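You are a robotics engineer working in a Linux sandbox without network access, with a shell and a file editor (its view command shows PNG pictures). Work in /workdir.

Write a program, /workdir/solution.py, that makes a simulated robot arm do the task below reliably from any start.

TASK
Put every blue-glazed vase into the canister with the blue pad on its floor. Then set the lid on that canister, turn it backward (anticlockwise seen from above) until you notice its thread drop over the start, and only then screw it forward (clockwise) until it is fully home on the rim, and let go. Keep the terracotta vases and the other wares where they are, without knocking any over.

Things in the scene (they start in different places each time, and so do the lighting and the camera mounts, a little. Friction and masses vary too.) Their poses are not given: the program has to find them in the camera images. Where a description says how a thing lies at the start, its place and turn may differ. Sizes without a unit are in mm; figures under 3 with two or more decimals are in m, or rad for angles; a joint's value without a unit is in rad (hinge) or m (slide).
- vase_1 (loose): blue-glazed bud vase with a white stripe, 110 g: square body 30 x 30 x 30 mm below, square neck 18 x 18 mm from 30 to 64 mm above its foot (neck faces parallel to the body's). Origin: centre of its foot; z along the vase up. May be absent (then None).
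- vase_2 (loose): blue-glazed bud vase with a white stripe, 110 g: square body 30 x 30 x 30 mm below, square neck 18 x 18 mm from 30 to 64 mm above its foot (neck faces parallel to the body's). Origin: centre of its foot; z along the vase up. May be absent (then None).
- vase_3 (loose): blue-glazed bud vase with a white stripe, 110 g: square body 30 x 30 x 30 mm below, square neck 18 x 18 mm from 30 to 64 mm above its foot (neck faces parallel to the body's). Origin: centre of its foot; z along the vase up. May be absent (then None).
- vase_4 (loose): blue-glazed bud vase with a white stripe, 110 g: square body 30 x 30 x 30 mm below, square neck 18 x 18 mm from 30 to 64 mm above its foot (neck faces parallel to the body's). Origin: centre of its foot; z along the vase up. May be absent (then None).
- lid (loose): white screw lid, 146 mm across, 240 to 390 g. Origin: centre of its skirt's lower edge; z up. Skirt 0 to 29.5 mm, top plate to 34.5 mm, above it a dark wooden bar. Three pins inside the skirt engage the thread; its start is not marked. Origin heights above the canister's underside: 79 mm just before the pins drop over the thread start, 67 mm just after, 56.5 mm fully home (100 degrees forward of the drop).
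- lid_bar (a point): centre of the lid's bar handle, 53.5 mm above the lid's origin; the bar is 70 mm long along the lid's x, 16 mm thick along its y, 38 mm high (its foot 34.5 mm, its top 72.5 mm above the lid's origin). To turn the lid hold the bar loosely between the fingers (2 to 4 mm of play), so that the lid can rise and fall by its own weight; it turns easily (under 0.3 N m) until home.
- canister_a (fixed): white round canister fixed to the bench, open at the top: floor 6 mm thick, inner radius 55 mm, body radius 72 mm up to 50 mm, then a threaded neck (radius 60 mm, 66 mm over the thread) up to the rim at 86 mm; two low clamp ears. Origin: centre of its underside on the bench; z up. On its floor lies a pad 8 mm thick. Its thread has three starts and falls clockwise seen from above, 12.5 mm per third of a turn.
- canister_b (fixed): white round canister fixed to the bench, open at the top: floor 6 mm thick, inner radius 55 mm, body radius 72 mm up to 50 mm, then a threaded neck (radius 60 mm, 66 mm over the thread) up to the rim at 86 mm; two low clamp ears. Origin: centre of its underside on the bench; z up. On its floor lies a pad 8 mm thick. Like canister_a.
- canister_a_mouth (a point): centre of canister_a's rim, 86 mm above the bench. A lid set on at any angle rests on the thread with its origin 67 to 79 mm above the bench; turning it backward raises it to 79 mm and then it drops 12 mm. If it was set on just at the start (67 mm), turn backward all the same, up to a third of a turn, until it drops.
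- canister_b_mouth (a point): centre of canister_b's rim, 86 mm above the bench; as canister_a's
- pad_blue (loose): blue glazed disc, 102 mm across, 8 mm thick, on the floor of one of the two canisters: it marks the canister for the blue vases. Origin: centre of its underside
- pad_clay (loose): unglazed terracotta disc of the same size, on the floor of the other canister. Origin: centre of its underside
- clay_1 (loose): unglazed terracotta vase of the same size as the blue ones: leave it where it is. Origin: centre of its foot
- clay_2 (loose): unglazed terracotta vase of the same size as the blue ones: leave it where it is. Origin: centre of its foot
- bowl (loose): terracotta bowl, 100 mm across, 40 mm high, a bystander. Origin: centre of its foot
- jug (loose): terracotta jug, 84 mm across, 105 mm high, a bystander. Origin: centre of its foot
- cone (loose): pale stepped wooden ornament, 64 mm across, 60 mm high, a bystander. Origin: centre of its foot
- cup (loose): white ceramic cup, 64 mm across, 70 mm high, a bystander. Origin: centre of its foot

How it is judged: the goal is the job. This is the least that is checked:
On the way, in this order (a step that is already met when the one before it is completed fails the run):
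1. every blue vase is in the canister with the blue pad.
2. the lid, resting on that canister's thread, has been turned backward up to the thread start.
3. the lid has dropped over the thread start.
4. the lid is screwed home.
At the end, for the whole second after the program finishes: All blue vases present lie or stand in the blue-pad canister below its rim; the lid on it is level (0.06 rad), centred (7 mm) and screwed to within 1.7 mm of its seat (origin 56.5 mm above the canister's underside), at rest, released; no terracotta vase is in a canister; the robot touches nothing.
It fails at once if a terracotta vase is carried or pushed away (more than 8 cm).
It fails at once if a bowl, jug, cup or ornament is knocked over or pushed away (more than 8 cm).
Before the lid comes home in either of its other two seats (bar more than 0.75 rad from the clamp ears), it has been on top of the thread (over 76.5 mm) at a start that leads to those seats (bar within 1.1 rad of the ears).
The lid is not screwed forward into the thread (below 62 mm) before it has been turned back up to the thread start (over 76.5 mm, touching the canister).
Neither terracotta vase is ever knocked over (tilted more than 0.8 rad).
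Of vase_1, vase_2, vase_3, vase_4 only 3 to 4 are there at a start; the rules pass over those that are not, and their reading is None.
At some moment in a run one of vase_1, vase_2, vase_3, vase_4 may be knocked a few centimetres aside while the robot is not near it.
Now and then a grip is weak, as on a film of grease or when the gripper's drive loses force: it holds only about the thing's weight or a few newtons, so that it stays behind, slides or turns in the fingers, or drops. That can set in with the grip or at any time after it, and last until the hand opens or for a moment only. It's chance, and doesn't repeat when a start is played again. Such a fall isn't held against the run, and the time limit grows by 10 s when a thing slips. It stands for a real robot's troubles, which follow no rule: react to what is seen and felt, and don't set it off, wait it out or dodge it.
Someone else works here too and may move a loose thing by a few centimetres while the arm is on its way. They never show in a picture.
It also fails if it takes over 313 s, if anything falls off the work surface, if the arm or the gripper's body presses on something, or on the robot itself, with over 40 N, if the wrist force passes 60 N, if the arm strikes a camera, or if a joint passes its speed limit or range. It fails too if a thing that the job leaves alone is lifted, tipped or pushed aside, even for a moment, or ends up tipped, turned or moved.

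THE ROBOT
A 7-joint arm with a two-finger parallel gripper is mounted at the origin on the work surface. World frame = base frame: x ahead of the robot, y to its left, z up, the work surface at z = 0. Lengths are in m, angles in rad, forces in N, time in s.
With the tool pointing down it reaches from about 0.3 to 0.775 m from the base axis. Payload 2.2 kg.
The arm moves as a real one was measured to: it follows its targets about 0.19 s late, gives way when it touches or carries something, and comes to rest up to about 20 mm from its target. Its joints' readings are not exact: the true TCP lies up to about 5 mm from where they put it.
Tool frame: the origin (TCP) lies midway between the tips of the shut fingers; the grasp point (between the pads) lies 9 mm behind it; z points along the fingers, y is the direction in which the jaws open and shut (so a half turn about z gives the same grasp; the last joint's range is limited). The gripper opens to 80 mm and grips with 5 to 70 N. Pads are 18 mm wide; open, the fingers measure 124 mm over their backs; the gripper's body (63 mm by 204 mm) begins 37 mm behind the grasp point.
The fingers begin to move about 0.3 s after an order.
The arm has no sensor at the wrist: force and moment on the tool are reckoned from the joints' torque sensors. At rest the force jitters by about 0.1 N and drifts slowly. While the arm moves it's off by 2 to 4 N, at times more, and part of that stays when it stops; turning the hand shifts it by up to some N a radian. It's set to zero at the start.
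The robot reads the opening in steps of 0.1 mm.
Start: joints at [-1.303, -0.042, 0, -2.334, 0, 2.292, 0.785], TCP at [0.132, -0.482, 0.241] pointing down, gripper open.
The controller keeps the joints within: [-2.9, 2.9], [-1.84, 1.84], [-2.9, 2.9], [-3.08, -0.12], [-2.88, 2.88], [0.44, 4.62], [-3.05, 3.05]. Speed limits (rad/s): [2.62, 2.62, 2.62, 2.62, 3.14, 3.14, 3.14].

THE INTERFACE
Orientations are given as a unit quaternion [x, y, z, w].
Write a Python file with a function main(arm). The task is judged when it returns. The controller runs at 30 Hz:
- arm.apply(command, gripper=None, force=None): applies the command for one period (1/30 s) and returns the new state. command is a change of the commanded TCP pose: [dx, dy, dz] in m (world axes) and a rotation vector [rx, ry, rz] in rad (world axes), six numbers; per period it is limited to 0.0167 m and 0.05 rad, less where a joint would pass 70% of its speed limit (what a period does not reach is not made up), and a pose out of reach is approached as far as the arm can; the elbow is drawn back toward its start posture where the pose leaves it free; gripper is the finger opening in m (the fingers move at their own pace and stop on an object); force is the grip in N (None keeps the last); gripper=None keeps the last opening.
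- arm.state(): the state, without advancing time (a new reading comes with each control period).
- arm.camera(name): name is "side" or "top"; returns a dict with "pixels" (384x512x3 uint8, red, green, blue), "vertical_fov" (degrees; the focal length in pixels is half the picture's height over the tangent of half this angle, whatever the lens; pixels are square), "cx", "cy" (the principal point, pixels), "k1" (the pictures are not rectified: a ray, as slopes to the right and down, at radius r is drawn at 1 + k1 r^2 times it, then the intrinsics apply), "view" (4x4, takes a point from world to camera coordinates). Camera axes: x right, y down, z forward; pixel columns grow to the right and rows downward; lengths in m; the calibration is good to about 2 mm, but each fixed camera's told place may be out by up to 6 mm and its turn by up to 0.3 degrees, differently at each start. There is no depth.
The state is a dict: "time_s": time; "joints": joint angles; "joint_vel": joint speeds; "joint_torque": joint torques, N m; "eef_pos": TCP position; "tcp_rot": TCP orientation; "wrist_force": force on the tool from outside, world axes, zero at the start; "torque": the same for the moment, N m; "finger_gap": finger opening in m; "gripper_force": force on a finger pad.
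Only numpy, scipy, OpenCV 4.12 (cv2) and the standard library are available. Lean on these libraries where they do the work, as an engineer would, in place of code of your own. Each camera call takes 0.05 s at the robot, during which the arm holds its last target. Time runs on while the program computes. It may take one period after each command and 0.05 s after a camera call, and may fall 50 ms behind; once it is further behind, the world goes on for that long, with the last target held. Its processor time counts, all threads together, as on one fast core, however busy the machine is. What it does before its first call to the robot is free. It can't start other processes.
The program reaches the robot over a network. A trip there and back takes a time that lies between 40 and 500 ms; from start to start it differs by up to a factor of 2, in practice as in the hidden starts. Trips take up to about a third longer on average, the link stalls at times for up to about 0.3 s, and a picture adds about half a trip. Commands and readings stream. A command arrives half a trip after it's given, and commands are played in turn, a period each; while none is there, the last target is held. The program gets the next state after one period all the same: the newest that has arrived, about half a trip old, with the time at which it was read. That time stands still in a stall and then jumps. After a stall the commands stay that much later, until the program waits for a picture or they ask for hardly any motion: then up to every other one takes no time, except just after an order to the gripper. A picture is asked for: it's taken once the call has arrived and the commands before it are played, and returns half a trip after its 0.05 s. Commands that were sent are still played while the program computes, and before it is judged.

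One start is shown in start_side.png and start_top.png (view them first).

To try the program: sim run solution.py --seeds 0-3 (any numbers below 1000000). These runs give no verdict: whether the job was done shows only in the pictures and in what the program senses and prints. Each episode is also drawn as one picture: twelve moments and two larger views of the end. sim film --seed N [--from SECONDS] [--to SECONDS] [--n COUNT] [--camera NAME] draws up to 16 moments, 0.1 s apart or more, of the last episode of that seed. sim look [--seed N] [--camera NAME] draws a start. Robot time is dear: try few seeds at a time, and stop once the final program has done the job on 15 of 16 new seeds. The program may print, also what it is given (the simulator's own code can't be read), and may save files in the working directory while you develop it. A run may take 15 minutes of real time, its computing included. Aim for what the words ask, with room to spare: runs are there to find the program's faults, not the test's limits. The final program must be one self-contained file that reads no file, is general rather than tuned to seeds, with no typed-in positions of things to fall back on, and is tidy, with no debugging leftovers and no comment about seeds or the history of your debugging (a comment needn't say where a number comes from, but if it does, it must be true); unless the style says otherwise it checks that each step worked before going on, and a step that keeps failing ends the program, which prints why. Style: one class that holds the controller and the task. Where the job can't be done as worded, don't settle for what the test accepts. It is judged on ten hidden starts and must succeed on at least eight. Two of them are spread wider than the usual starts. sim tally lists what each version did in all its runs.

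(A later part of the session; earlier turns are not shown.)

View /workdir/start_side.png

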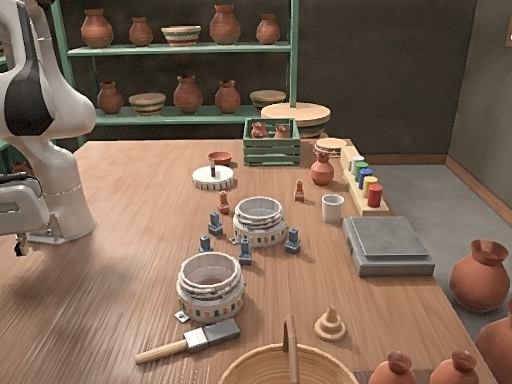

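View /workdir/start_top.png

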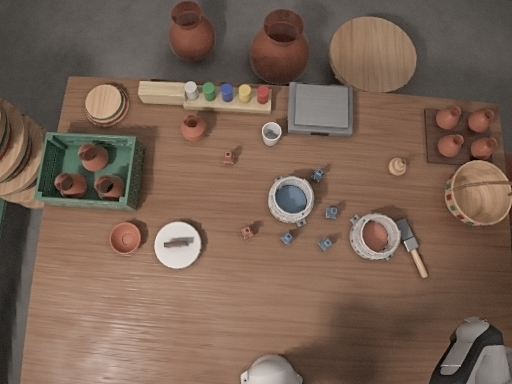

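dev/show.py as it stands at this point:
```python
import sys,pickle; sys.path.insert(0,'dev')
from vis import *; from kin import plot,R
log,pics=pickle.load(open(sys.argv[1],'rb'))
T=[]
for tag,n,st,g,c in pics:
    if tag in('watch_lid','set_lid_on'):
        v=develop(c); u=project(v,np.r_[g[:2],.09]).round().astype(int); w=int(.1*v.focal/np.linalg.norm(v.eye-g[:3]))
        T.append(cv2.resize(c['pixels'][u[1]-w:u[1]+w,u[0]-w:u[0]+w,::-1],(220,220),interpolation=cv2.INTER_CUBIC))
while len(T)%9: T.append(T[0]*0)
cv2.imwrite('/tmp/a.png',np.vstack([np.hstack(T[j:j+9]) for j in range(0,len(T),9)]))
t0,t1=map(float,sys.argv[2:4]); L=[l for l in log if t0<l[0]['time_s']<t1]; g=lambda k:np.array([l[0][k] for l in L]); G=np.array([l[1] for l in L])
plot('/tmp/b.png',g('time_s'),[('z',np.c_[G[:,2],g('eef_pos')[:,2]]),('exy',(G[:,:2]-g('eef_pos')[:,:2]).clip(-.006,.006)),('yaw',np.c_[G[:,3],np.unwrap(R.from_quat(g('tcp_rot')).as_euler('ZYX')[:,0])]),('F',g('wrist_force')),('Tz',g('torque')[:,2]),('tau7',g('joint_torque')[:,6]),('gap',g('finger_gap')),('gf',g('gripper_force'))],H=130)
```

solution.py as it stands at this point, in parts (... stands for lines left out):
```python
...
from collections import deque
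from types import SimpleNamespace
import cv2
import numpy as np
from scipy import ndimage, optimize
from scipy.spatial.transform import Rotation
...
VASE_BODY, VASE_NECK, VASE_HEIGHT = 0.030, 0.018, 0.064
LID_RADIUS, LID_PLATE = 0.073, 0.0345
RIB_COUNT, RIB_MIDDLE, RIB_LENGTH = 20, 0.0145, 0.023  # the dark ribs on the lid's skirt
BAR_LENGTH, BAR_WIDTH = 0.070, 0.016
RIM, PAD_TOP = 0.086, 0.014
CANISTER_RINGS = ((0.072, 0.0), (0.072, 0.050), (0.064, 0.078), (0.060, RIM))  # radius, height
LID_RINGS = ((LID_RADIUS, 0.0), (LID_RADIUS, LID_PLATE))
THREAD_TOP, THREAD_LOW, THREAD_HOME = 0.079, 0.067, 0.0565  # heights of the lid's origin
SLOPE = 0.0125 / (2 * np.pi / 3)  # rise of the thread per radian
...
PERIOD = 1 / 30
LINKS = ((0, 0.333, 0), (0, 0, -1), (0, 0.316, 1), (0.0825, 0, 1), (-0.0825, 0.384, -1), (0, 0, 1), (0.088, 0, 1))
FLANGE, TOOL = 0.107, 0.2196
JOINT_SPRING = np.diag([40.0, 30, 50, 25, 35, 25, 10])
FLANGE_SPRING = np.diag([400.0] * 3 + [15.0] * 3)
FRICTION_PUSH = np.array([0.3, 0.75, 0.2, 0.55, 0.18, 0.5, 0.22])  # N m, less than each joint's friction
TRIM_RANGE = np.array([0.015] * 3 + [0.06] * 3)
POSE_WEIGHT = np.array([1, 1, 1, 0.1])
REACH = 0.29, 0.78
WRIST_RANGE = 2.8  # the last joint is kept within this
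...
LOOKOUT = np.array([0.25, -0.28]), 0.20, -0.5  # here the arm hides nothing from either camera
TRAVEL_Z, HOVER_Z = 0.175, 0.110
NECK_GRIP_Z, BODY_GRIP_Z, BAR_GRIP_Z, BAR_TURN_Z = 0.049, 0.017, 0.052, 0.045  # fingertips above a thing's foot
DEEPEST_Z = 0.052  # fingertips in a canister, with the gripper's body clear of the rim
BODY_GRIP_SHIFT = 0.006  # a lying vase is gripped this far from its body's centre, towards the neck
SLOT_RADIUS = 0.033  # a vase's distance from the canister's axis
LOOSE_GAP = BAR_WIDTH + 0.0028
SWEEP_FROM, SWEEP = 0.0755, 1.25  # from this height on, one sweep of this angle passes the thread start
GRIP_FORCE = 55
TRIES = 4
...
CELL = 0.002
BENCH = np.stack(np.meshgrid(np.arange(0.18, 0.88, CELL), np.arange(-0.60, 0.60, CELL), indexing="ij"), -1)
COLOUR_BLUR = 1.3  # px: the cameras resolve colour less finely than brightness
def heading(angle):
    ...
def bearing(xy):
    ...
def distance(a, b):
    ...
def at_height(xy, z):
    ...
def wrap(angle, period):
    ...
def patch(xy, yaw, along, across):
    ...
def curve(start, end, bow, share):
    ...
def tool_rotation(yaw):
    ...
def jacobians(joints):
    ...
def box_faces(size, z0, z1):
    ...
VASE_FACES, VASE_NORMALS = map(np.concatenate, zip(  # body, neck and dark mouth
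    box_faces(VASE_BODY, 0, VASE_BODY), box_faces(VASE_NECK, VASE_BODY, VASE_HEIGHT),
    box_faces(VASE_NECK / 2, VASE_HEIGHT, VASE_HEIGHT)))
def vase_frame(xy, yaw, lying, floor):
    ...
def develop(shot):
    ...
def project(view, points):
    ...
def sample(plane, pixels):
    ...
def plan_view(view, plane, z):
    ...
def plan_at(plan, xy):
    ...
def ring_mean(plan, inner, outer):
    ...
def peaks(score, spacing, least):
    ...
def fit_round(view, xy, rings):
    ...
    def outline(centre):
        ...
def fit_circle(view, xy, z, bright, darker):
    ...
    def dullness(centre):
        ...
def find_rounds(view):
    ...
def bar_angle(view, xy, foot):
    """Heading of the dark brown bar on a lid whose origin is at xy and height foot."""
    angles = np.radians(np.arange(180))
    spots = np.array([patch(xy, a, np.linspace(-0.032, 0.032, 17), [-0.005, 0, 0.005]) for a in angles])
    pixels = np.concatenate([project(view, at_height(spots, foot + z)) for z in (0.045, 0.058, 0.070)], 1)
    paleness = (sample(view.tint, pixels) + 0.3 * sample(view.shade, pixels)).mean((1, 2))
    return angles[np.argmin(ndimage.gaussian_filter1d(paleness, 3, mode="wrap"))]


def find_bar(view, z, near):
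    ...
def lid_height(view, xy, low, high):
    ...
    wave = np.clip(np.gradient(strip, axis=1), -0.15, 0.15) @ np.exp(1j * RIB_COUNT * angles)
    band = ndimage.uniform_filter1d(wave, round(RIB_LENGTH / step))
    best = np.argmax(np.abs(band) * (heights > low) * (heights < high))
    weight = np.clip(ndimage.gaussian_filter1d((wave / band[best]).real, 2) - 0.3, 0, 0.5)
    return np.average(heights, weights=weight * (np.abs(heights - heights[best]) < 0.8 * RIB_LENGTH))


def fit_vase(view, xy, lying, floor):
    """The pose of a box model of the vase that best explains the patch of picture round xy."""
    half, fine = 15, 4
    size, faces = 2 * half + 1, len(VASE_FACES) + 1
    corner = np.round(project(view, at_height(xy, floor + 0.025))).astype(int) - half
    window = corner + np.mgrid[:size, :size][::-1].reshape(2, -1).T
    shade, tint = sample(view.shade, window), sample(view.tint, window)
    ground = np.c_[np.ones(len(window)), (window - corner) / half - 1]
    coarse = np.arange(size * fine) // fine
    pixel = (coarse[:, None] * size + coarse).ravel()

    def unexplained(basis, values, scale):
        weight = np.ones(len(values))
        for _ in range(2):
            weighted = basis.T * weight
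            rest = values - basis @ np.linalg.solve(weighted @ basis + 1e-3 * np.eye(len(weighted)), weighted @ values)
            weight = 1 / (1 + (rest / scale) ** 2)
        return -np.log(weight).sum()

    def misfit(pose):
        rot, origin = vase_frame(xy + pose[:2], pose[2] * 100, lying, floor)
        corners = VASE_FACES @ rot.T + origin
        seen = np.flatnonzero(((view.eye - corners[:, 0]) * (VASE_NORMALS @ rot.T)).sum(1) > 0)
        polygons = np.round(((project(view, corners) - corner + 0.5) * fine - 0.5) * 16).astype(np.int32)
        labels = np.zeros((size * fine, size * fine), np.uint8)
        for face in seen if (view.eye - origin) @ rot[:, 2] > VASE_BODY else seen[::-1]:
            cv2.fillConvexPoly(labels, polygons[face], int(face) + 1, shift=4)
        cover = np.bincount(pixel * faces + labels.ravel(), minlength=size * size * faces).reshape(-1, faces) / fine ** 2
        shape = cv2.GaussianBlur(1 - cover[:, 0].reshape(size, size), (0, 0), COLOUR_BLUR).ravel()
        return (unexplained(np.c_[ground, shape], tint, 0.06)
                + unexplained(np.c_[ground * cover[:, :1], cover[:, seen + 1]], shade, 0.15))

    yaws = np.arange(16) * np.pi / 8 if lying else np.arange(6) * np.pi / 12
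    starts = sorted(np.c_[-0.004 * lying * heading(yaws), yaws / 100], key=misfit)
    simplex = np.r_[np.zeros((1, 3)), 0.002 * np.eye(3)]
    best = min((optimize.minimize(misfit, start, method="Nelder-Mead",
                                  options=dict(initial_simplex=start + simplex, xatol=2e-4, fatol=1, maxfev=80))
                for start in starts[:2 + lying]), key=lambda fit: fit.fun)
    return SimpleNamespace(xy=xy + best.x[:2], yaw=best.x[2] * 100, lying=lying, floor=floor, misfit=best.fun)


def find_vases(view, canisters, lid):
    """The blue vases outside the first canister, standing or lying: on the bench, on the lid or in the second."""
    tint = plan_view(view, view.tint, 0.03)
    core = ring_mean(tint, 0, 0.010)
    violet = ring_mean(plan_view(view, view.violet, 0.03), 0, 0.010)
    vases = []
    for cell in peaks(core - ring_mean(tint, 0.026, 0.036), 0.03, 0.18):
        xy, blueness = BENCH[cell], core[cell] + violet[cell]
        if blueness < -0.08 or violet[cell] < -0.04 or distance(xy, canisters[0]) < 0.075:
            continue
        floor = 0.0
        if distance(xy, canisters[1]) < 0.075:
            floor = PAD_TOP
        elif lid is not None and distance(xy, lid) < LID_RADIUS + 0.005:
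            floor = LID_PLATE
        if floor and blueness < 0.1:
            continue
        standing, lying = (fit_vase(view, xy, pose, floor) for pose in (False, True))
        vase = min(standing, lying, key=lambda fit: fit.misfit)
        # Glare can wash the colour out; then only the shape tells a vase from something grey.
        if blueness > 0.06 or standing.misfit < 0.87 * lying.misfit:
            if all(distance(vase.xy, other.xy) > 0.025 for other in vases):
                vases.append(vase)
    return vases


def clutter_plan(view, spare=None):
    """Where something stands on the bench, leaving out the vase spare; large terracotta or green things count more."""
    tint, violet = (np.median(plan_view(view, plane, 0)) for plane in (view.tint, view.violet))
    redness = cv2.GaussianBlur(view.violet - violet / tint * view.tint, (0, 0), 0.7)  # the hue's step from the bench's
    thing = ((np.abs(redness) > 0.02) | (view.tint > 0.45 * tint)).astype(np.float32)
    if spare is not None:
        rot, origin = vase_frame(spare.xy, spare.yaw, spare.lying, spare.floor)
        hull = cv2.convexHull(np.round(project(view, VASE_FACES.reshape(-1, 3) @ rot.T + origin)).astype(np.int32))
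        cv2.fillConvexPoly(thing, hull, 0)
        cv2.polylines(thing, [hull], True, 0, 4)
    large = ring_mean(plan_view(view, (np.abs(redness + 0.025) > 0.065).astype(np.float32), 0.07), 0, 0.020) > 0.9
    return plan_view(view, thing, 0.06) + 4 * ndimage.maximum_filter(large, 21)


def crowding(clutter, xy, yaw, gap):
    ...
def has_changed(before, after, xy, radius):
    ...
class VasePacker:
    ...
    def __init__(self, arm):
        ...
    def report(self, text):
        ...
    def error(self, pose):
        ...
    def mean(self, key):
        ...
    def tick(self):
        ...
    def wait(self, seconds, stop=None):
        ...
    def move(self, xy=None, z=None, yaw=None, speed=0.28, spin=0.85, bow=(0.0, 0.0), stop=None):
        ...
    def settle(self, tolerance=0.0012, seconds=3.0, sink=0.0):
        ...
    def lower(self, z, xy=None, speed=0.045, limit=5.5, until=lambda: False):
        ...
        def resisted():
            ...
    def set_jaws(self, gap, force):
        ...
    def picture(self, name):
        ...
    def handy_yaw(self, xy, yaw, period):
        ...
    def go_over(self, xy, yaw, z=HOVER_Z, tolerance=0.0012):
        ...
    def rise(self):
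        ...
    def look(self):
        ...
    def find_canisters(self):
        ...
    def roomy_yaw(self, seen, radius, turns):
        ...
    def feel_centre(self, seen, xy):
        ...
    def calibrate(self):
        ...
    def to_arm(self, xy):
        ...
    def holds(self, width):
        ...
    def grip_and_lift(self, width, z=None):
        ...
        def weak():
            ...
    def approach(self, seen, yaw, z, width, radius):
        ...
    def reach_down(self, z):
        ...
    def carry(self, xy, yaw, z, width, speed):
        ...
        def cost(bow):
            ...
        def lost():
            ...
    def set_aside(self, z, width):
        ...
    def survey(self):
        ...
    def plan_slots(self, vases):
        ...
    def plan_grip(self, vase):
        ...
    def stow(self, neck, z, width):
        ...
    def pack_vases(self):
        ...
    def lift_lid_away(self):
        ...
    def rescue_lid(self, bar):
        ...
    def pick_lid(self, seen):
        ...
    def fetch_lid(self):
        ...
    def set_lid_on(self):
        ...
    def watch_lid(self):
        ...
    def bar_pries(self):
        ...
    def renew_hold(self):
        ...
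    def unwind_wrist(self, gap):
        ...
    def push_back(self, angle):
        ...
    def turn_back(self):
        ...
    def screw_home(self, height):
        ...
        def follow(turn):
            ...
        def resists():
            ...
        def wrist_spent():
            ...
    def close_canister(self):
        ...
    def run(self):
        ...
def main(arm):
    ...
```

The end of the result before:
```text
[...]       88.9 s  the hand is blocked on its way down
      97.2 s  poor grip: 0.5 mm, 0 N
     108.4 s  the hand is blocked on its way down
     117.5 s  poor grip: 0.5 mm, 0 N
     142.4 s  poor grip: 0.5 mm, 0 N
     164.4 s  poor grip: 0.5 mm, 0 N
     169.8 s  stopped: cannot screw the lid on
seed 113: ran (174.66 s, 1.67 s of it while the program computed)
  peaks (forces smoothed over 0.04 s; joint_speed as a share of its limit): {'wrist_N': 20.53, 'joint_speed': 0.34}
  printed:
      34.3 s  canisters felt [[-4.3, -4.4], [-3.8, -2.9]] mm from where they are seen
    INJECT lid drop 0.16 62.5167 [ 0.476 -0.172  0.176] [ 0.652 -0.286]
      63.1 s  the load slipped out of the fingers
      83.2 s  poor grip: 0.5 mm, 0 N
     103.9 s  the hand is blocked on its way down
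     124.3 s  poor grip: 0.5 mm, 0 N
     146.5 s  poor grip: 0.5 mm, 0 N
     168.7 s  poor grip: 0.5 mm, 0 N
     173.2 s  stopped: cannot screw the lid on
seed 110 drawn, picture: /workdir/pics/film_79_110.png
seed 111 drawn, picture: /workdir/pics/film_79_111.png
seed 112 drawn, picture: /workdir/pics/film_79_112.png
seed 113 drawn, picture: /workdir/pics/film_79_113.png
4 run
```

```bash
cd /workdir; python3 - <<'E'
import pickle,cv2,numpy as np
rows=[]
for f,ks in (('g_112',(2,3)),('g_113',(2,3)),('f_108',(2,5))):
    log,pics=pickle.load(open(f'data/{f}.pkl','rb')); tp=[p for p in pics if p[1]=='top']; sd=[p for p in pics if p[1]=='side' and p[0]=='look']
    r=[]
    for k in ks: r+=[tp[k][4]['pixels'][110:300,130:410,::-1],sd[k-1][4]['pixels'][130:320,130:330,::-1]]
    rows.append(np.hstack(r))
cv2.imwrite('/tmp/c.png',cv2.resize(np.vstack(rows),None,fx=2,fy=2,interpolation=cv2.INTER_CUBIC))
E
python3 dev/show.py data/f_108.pkl 165 197
```

View /tmp/c.png

View /tmp/a.png

View /tmp/b.png

View /workdir/pics/film_75_108.png

```text
Traceback (most recent call last):
  File "<stdin>", line 6, in <module>
IndexError: list index out of range
```

```text
The path /tmp/c.png does not exist. Please provide a valid path.
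```

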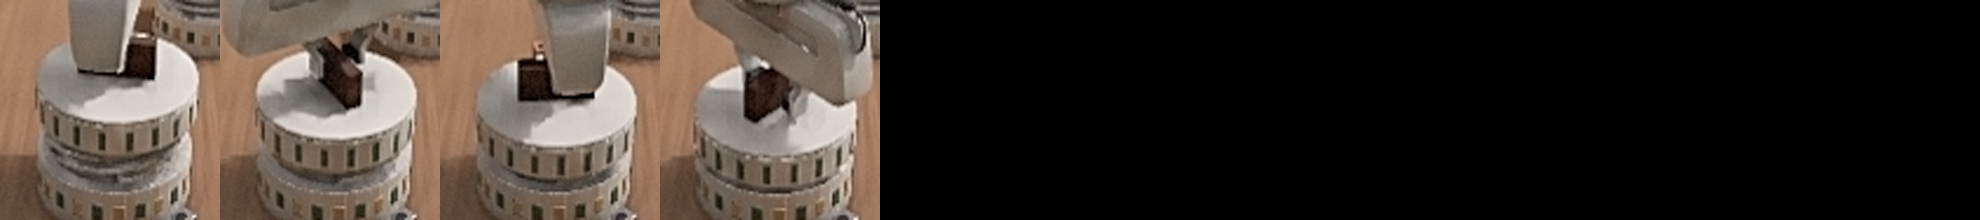

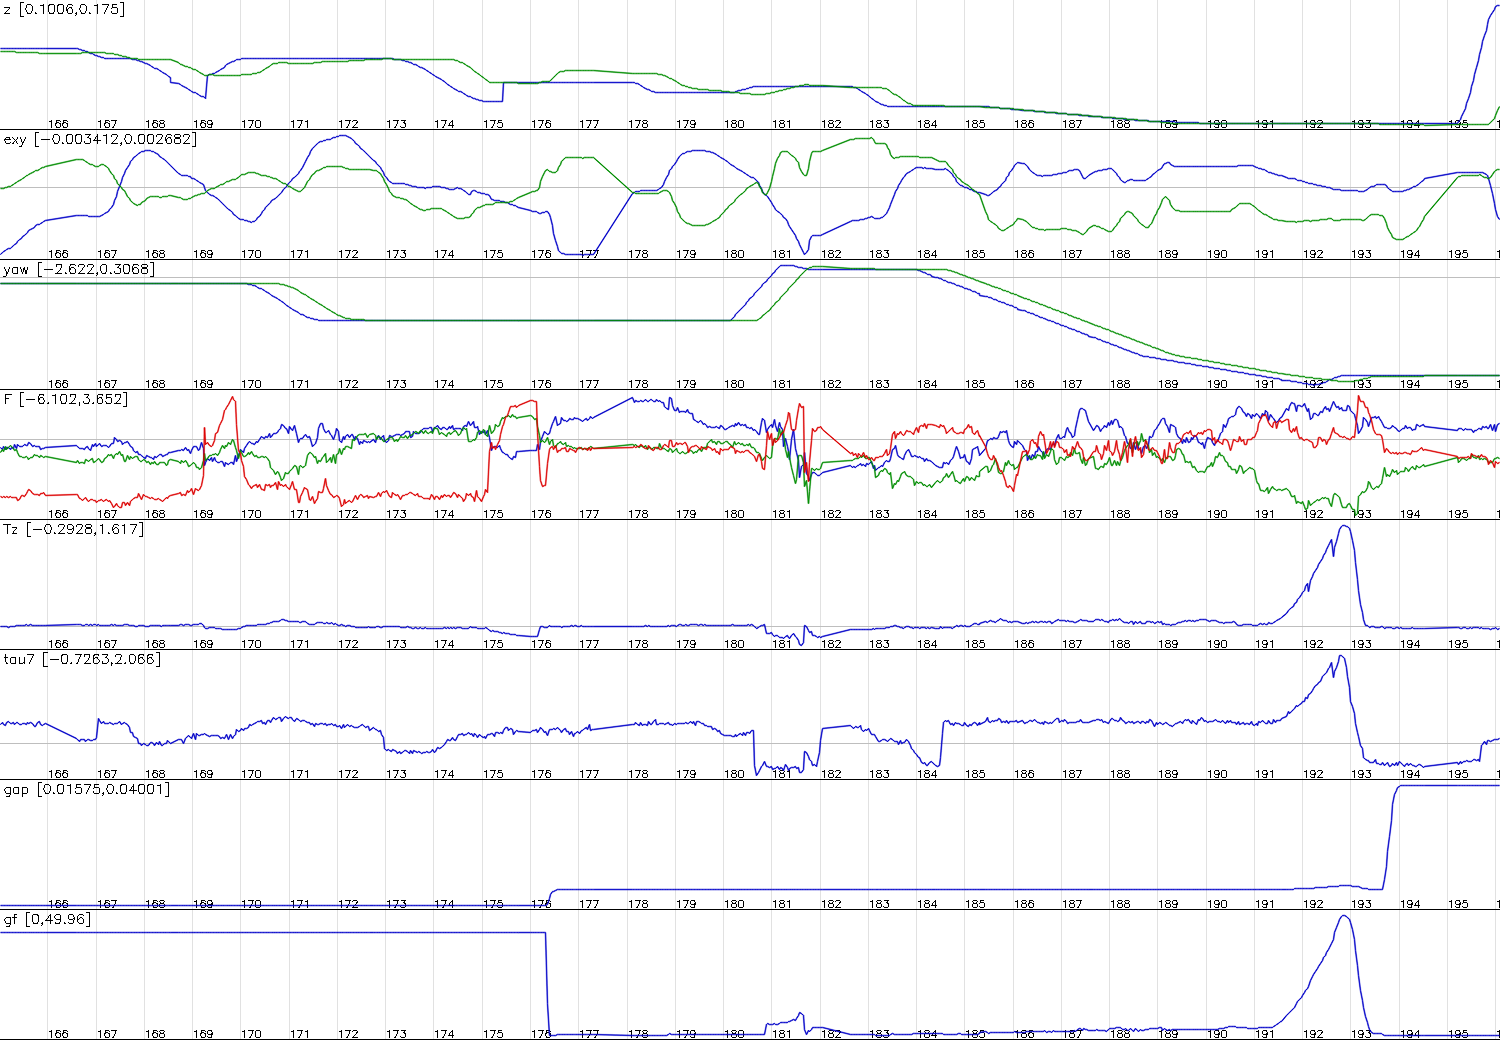

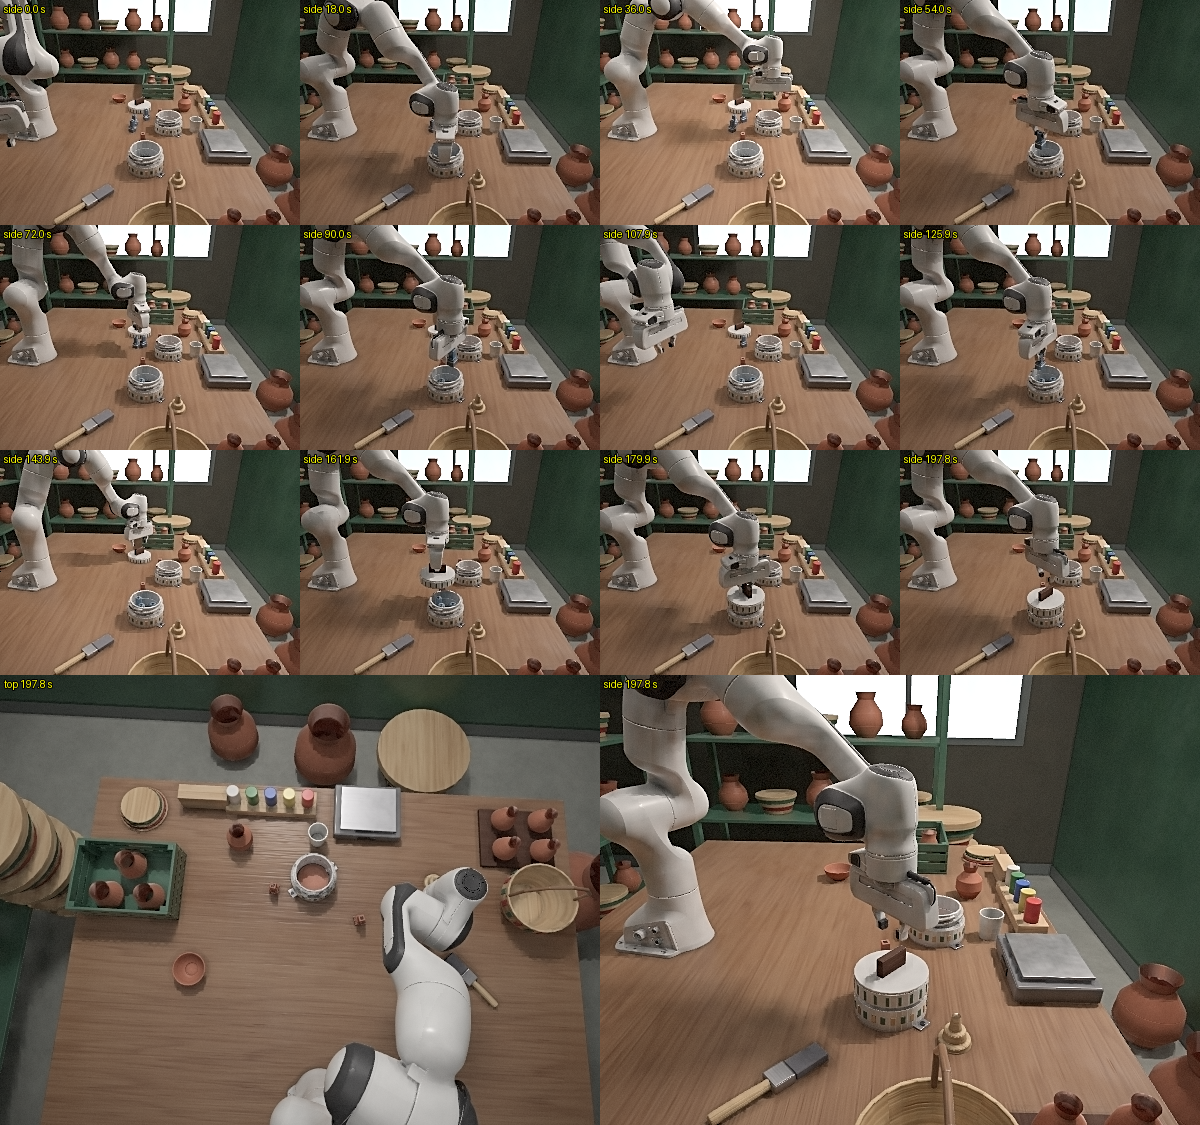

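```bash
cd /workdir; python3 - <<'E'
import pickle,cv2,numpy as np
rows=[]
for f,ks in (('g_112',(2,3)),('g_113',(2,3)),('f_108',(2,3))):
    log,pics=pickle.load(open(f'data/{f}.pkl','rb')); tp=[p for p in pics if p[1]=='top']; sd=[p for p in pics if p[1]=='side' and p[0]=='look']
    r=[]
    for k in ks: r+=[tp[k][4]['pixels'][110:300,130:410,::-1],sd[k-1][4]['pixels'][130:320,130:330,::-1]]
    rows.append(np.hstack(r))
cv2.imwrite('/tmp/c.png',cv2.resize(np.vstack(rows),None,fx=2,fy=2,interpolation=cv2.INTER_CUBIC))
E
python3 dev/show.py data/f_108.pkl 72 88
```

View /tmp/c.png

View /tmp/b.png

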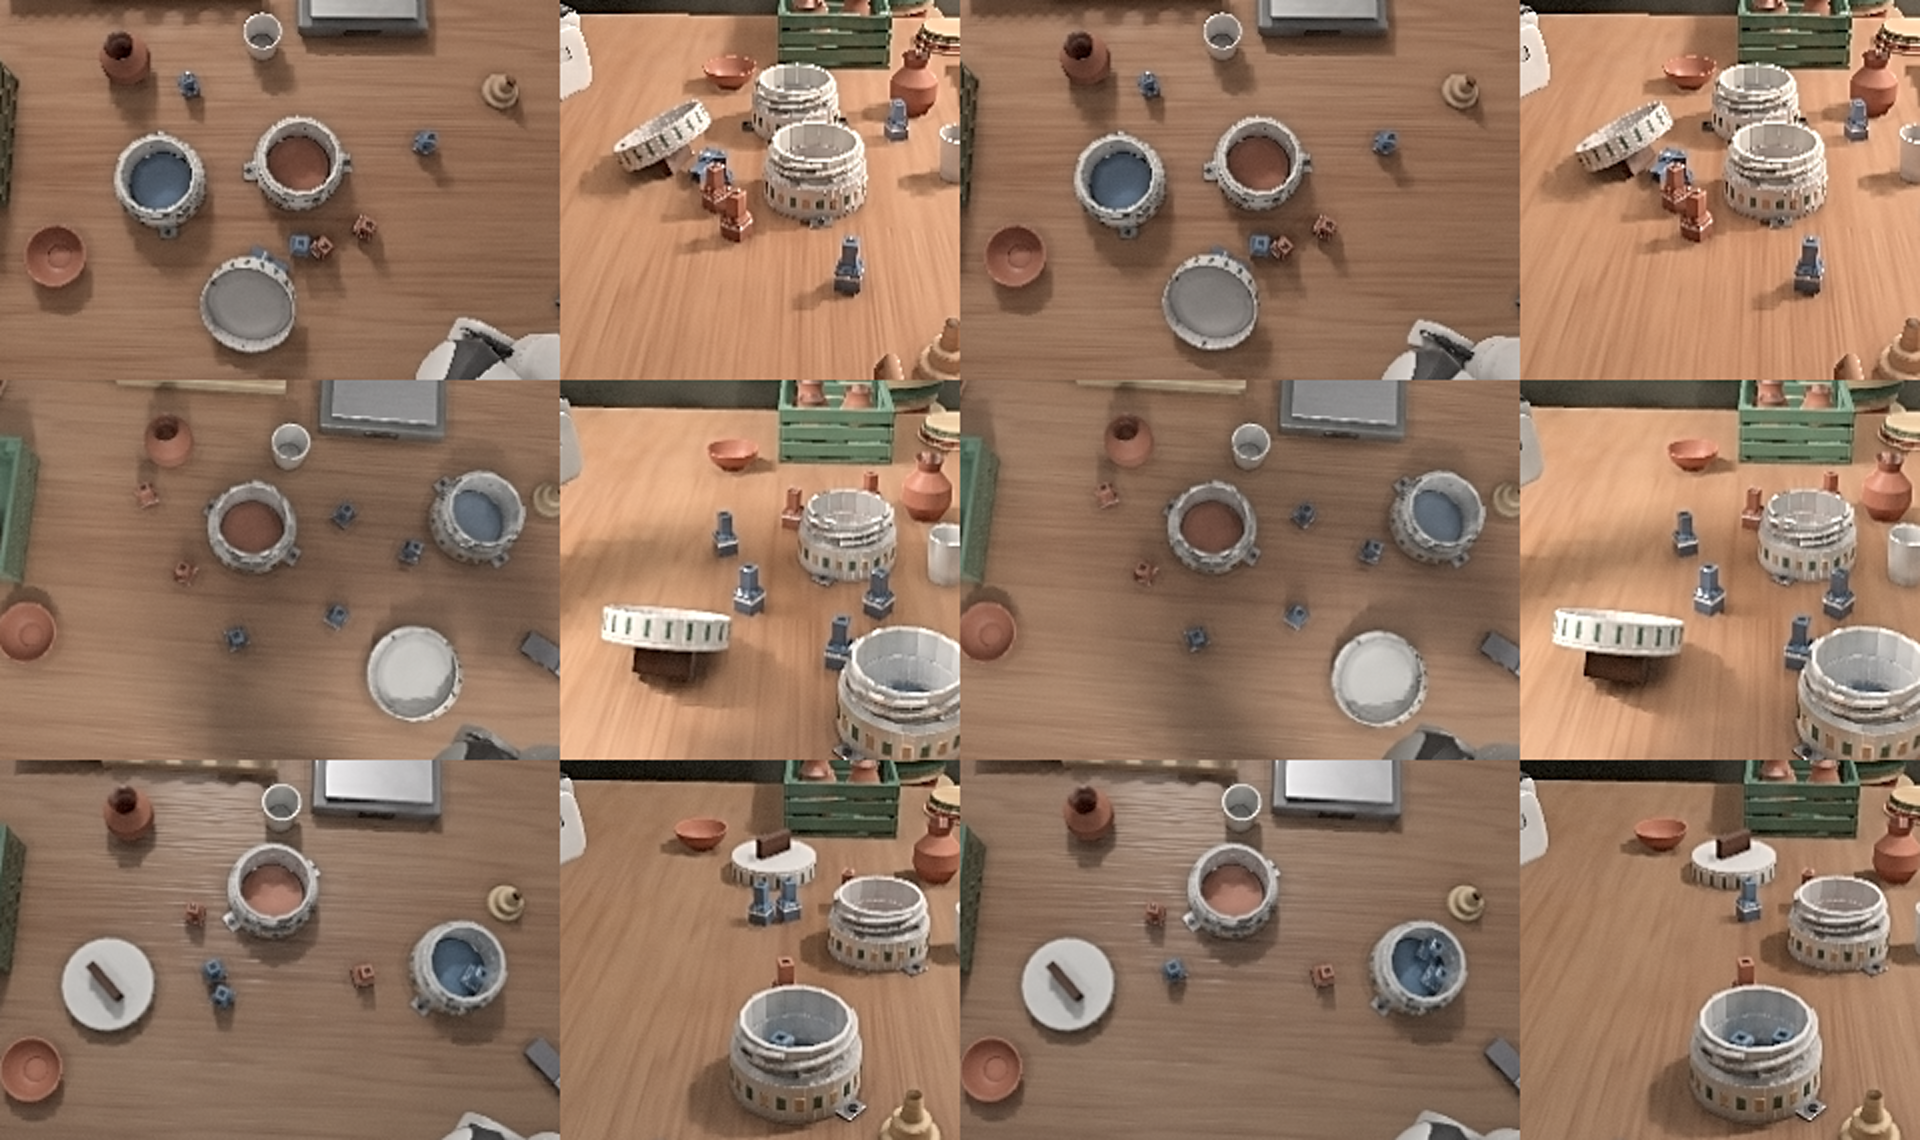

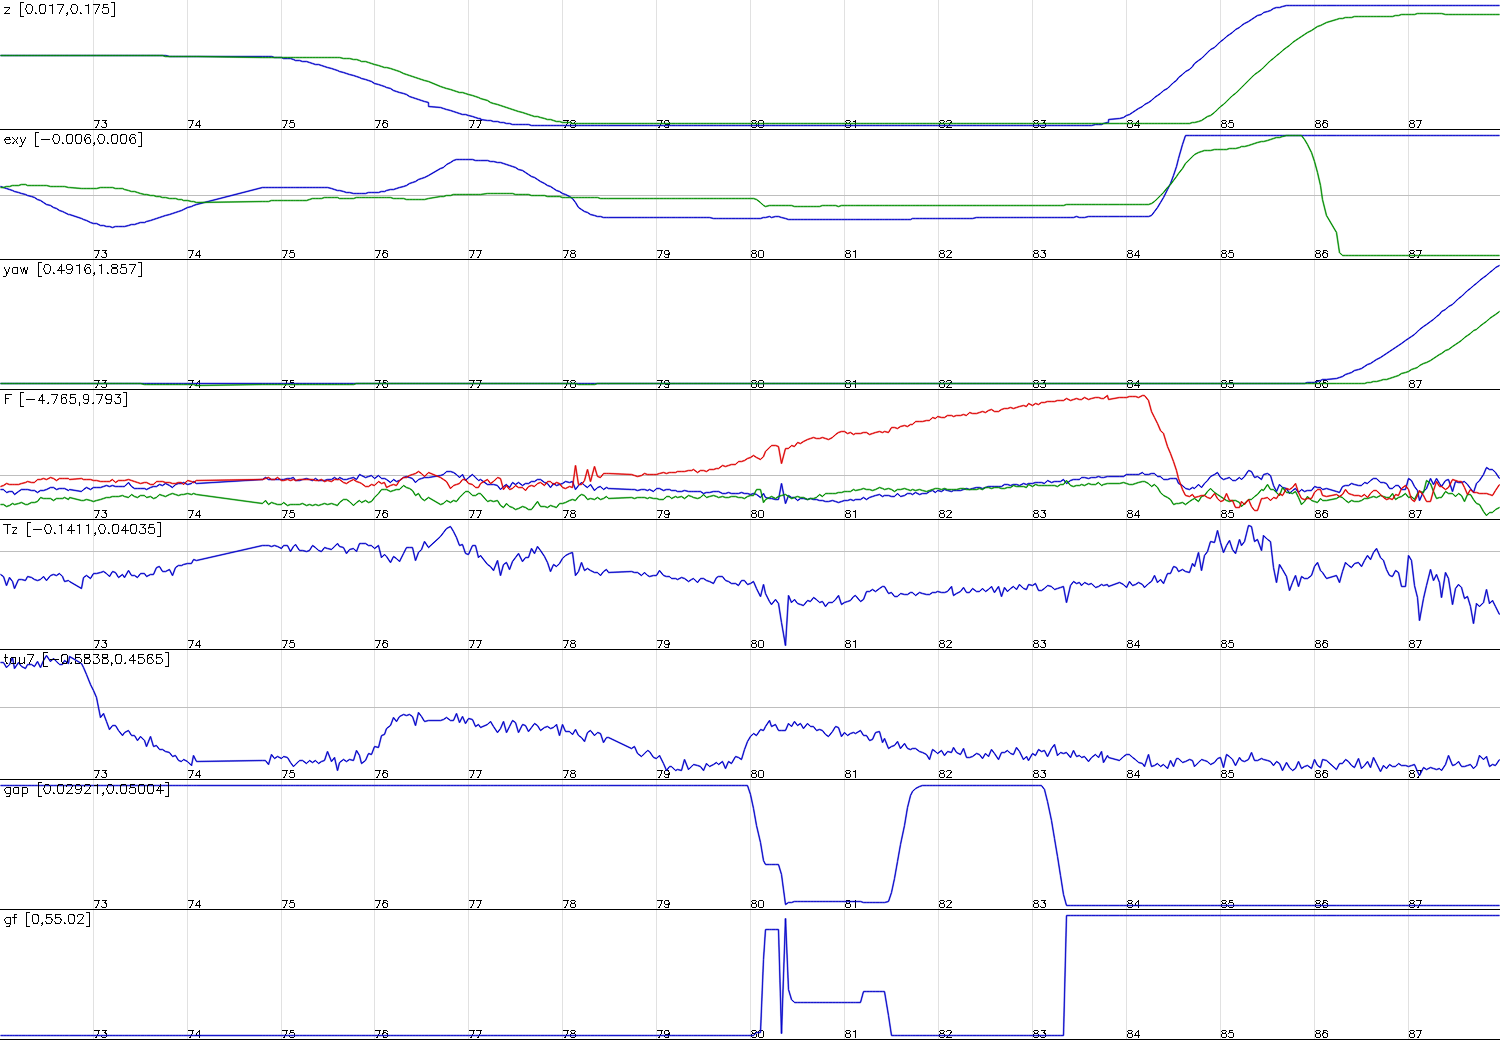

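```bash
cd /workdir; python3 - <<'E'
s=open('solution.py').read()
def rep(a,b):
    global s
    assert s.count(a)==1,(s.count(a),a); s=s.replace(a,b)
def between(a,b,new):
    global s
    i=s.index(a); j=s.index(b,i); s=s[:i]+new+s[j:]
rep('''def fit_vase(view, xy, lying, floor):
    """The pose of a box model of the vase that best explains the patch of picture round xy."""''','''def fit_vase(view, xy, lying, floor, neighbours=()):
    """The pose of a box model of the vase that, with its neighbours, best explains the picture round xy."""''')
between("    def unexplained(","    yaws = np.arange(16)",'''    def draw(*pose):
        """A vase's blurred outline, and the share of each pixel taken by the ground and by each face in view."""
        rot, origin = vase_frame(*pose)
        corners = VASE_FACES @ rot.T + origin
        seen = np.flatnonzero(((view.eye - corners[:, 0]) * (VASE_NORMALS @ rot.T)).sum(1) > 0)
        polygons = np.round(((project(view, corners) - corner + 0.5) * fine - 0.5) * 16).astype(np.int32)
        labels = np.zeros((size * fine, size * fine), np.uint8)
        for face in seen if (view.eye - origin) @ rot[:, 2] > VASE_BODY else seen[::-1]:
            cv2.fillConvexPoly(labels, polygons[face], int(face) + 1, shift=4)
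        cover = np.bincount(pixel * faces + labels.ravel(), minlength=size * size * faces).reshape(-1, faces) / fine ** 2
        outline = cv2.GaussianBlur(1 - cover[:, 0].reshape(size, size), (0, 0), COLOUR_BLUR).reshape(-1, 1)
        return outline, cover[:, :1], cover[:, seen + 1]

    def unexplained(basis, values, scale):
        weight = np.ones(len(values))
        for _ in range(2):
            weighted = basis.T * weight
            rest = values - basis @ np.linalg.solve(weighted @ basis + 1e-3 * np.eye(len(weighted)), weighted @ values)
            weight = 1 / (1 + (rest / scale) ** 2)
        return -np.log(weight).sum()

    others = [draw(other.xy, other.yaw, other.lying, other.floor) for other in neighbours]

    def misfit(pose):
        outlines, bare, covers = zip(draw(xy + pose[:2], pose[2] * 100, lying, floor), *others)
        return (unexplained(np.hstack([ground, *outlines]), tint, 0.06)
                + unexplained(np.hstack([ground * np.prod(bare, 0), *covers]), shade, 0.15))

''')
between("    vases = []\n    for cell in peaks(core","def clutter_plan(",'''    spots = []
    for cell in peaks(core - ring_mean(tint, 0.026, 0.036), 0.03, 0.18):
        xy, blueness, floor = BENCH[cell], core[cell] + violet[cell], 0.0
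        if distance(xy, canisters[1]) < 0.075:
            floor = PAD_TOP
        elif lid is not None and distance(xy, lid) < LID_RADIUS + 0.005:
            floor = LID_PLATE
        if blueness > (0.1 if floor else -0.08) and violet[cell] > -0.04 and distance(xy, canisters[0]) > 0.075:
            spots.append((xy, blueness, fit_vase(view, xy, False, floor)))
    vases = []
    for xy, blueness, standing in spots:
        if any(distance(xy, vase.xy + 0.017 * vase.lying * heading(vase.yaw)) < 0.024 for vase in vases):
            continue
        neighbours = [other for _, _, other in spots if 0.026 < distance(other.xy, standing.xy) < 0.07]
        if neighbours:
            standing = fit_vase(view, xy, False, standing.floor, neighbours)
        lying = fit_vase(view, xy, True, standing.floor, neighbours)
        # Glare can wash the colour out; then only the shape tells a vase from something grey.
        if blueness > 0.06 or standing.misfit < 0.87 * lying.misfit:
            vases.append(lying if lying.misfit < 0.93 * standing.misfit else standing)
            vases[-1].ratio = round(lying.misfit / standing.misfit, 2)
    return vases


''')
rep('''    """Heading of the dark brown bar on a lid whose origin is at xy and height foot."""''','''    """Heading of the dark brown bar on a lid whose origin is at xy and height foot; None if none shows."""''')
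rep('''    return angles[np.argmin(ndimage.gaussian_filter1d(paleness, 3, mode="wrap"))]''','''    paleness = ndimage.gaussian_filter1d(paleness, 3, mode="wrap")
    print("BAR %.2f" % (np.median(paleness) - paleness.min()), end=" ")
    return angles[np.argmin(paleness)]''')
open('solution.py','w').write(s)
E
cat > dev/t9.py <<'E'
import sys,pickle,time,glob; sys.path[:0]=['.']
from solution import *
import io,contextlib
def f(fn):
    d=pickle.load(open(fn,'rb')); shots=[d['top']] if isinstance(d,dict) else [p[4] for p in d[1] if p[1]=='top'][:8]
    out=fn[5:-4]+':'; r0=None
    for c in shots:
        v=develop(c); r=find_rounds(v); r0=r0 or r; t0=time.time()
        vs=find_vases(v,np.array([r0['blue'],r0['clay']]),r.get('lid')); b=io.StringIO()
        if 'lid' in r:
            with contextlib.redirect_stdout(b): bar_angle(v,r['lid'],0)
        out+=' ['+' '.join(('L' if x.lying else '')+str(getattr(x,'ratio','s')) for x in vs)+' '+b.getvalue()[3:]+']'
    return out
from multiprocessing import Pool
for x in Pool(4).map(f,sys.argv[1:]): print(x)
E
OMP_NUM_THREADS=1 python3 dev/t9.py data/cap_*.pkl | paste - - -;  OMP_NUM_THREADS=1 python3 dev/t9.py data/[a-cefg]_*.pkl
```

```text
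cap_0: [1.49 1.83 1.64 1.63  0.21 ]	cap_1: [1.82 2.02 1.99 1.96 1.39  0.18 ]	cap_10: [1.19 1.92 1.87 1.66  0.16 ]
cap_11: [1.61 1.78 1.72  0.17 ]	cap_12: [1.5 1.6 1.23 1.25  0.15 ]	cap_13: [2.13 1.25 1.54  0.16 ]
cap_14: [1.5 1.63 1.37 1.45  0.16 ]	cap_15: [1.64 1.46 1.43 1.27  0.18 ]	cap_16: [1.27 1.22 2.07  0.23 ]
cap_17: [1.43 1.81 1.94  0.13 ]	cap_18: [1.83 1.82 1.86 1.22  0.19 ]	cap_19: [1.39 1.62 2.01  0.14 ]
cap_2: [1.82 1.64 1.63 1.45  0.21 ]	cap_20: [1.83 1.38 2.03  0.12 ]	cap_21: [1.94 1.6 1.47 1.38 1.19  0.19 ]
cap_22: [1.74 1.71 1.64 1.41  0.16 ]	cap_23: [1.66 1.49 1.28  0.17 ]	cap_24: [1.84 1.5 1.26  0.19 ]
cap_25: [1.38 1.52 1.14  0.20 ]	cap_26: [1.68 1.73 2.12 2.01  0.14 ]	cap_27: [1.45 1.37 1.53  0.15 ]
cap_28: [1.25 1.4 1.23  0.20 ]	cap_29: [1.49 1.4 1.58  0.17 ]	cap_3: [1.75 1.58 1.71 1.21  0.21 ]
cap_30: [1.36 1.33 1.54 1.31  0.14 ]	cap_31: [1.8 1.92 2.37  0.21 ]	cap_32: [1.93 1.64 1.53 1.31  0.18 ]
cap_33: [1.96 1.71 1.61 1.92  0.17 ]	cap_34: [1.51 1.09 1.4 1.34  0.16 ]	cap_35: [1.72 2.2 2.11  0.18 ]
cap_36: [1.33 1.35 1.35  0.21 ]	cap_37: [1.27 1.66 1.97 1.29  0.28 ]	cap_38: [1.45 1.36 1.55  0.12 ]
cap_39: [1.65 1.61 1.36 1.34  0.21 ]	cap_4: [1.98 2.17 1.74  0.20 ]	cap_40: [1.31 1.86 1.6  0.21 ]
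cap_41: [1.6 1.34 1.55  0.10 ]	cap_42: [1.34 1.47 1.14 1.29  0.16 ]	cap_43: [1.62 1.63 2.1  0.14 ]
cap_44: [1.67 1.93 1.53  0.22 ]	cap_45: [1.78 1.66 1.82  0.19 ]	cap_46: [1.84 1.87 1.33  0.17 ]
cap_47: [1.42 1.28 1.48 1.35  0.13 ]	cap_5: [1.96 1.75 1.69 1.59  0.19 ]	cap_6: [1.83 2.43 2.12  0.19 ]
cap_7: [1.41 1.43 1.49 1.18 1.32 1.16  0.20 ]	cap_8: [1.75 1.67 1.98 1.19  0.20 ]	cap_9: [1.96 1.61 1.3 1.8  0.25 ]
a_1: [1.82 2.02 1.99 1.96 1.39  0.18 ] [1.83 2.05 1.98 1.95  0.18 ] [1.82 2.05 1.88 1.97 1.41  0.18 ] [1.81 1.88 2.08 1.4  0.17 ] [1.82 2.04 1.28  0.18 ] [1.8 1.33  0.18 ] [1.83 1.36  0.18 ] [1.4  0.18 ]
a_2: [1.82 1.64 1.63 1.45  0.21 ] [1.78 1.54 1.53 1.45  0.20 ] [1.77 1.47 1.52  0.20 ] [1.79 1.53  0.20 ] [1.82  0.21 ] [  0.20 ] [  0.09 ]
a_3: [1.75 1.58 1.71 1.21  0.21 ] [1.05 1.76 1.7 1.22  0.22 ] [1.76 1.74 1.21  0.21 ] [1.72 1.22  0.21 ] [1.22  0.21 ] [  0.22 ] [  0.16 ]
a_4: [1.98 2.17 1.74  0.20 ] [1.94 2.38 1.73  0.19 ] [2.34 1.67  0.20 ] [1.7  0.19 ] [  0.19 ] [  0.11 ]
b_21: [1.94 1.6 1.47 1.38 1.19  0.19 ] [1.89 1.59 1.47 1.38  0.19 ] [1.87 1.57 1.46  0.20 ] [1.57 1.46  0.20 ] [1.46  0.19 ] [  0.19 ]
b_24: [1.84 1.5 1.26  0.19 ] [1.87 1.57 0.94  0.19 ] [1.55 0.95  0.19 ] [0.95  0.19 ] [  0.19 ] [  0.22 ]
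b_32: [1.93 1.64 1.53 1.31  0.18 ] [1.7 1.65 1.48 1.31  0.19 ] [1.62 1.49 1.31  0.19 ] [1.74 1.31  0.19 ] [1.29  0.19 ] [  0.19 ]
b_35: [1.72 2.2 2.11  0.18 ] [1.06 2.5 2.29  0.19 ] [1.03 2.24  0.19 ] [1.03  0.19 ] [  0.19 ]
c_100: [1.79 1.53 1.98 1.76  0.12 ] [1.38 1.5 1.71 1.93  0.12 ] [1.38 1.51 1.93  0.12 ] [1.39 1.5  0.12 ] [1.39  0.12 ] [  0.12 ]
c_101: [1.18 1.76 1.61 1.36  0.18 ] [1.18 2.18 2.02 1.35  0.18 ] [1.18 1.91 1.35  0.18 ] [1.17 1.36  0.18 ] [1.36  0.18 ] [  0.18 ]
c_102: [1.8 1.14 1.51 1.46 1.22  0.15 ] [1.91 L0.92 1.51 1.46  0.15 ] [L0.92 1.51 1.47  0.15 ] [L0.92 1.46  0.15 ] [L0.92 1.46  0.15 ] [L0.92  0.15 ] [  0.15 ] [  0.15 ]
c_103: [1.68 1.75 1.35  0.16 ] [1.57 1.72 1.25  0.16 ] [1.57 1.25  0.17 ] [1.64  0.17 ] [  0.17 ]
e_105: [1.75 1.8 1.52 1.66 1.22  0.15 ] [1.57 1.58 1.53 1.62  0.15 ] [1.61 1.77 1.55 1.18  0.15 ] [1.54 1.51 L0.68  0.15 ] [1.52 L0.67 1.17  0.15 ] [L0.67  0.15 ] [L0.62  0.15 ] [1.19  0.15 ]
e_106: [1.45 1.68 1.63  0.23 ] [1.45 1.67 1.62  0.23 ] [1.6 1.61  0.24 ] [1.64  0.24 ] [  0.24 ]
e_107: [2.15 1.51 1.74  0.28 ] [2.29 1.51 1.78  0.27 ] [2.19 1.4  0.28 ] [2.11  0.28 ] [  0.28 ]
f_108: [1.74 1.55 1.43 1.25  0.27 ] [1.72 1.42 1.6  0.27 ] [1.51 1.67  0.27 ] [1.55  0.27 ] [  0.27 ]
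f_109: [1.96 1.34 1.81  0.16 ] [2.04 1.36 1.82  0.17 ] [2.21 1.36 1.21  0.17 ] [2.07  0.17 ] [  0.17 ]
g_110: [1.24 1.54 1.48  0.13 ] [1.24 1.56 1.48  0.13 ] [1.24 1.46 1.41  0.09 ] [1.23 1.45 1.41  0.19 ]
g_111: [1.95 1.6 1.44  0.16 ] [1.46 1.86 1.45  0.16 ] [1.48 1.84 1.48  0.01 ] [1.33 1.84 1.44  0.13 ]
g_112: [1.5 1.51 1.46 1.36  0.19 ] [1.48 1.52 1.45 1.39  0.19 ] [1.11 1.53 1.36 L0.89  0.00 ] [1.13 1.51 1.35  0.00 ] [1.11 1.52 1.37  0.00 ] [1.08 1.51 1.39 L0.72  0.00 ] [1.08 1.51 1.37 L0.72  0.00 ] [1.39 1.54 1.37 L0.92  0.00 ]
g_113: [2.69 2.51 1.38 1.82  0.17 ] [2.46 2.29 1.22 1.9  0.18 ] [2.44 2.32 1.83 1.28  0.00 ] [2.39 2.26 1.91 1.32  0.00 ] [2.36 2.19 1.97 1.31  0.00 ] [2.39 2.2 1.92 1.31  0.00 ] [2.38 2.28 1.78 1.28  0.00 ] [2.4 2.29 1.8 1.28  0.00 ]
```

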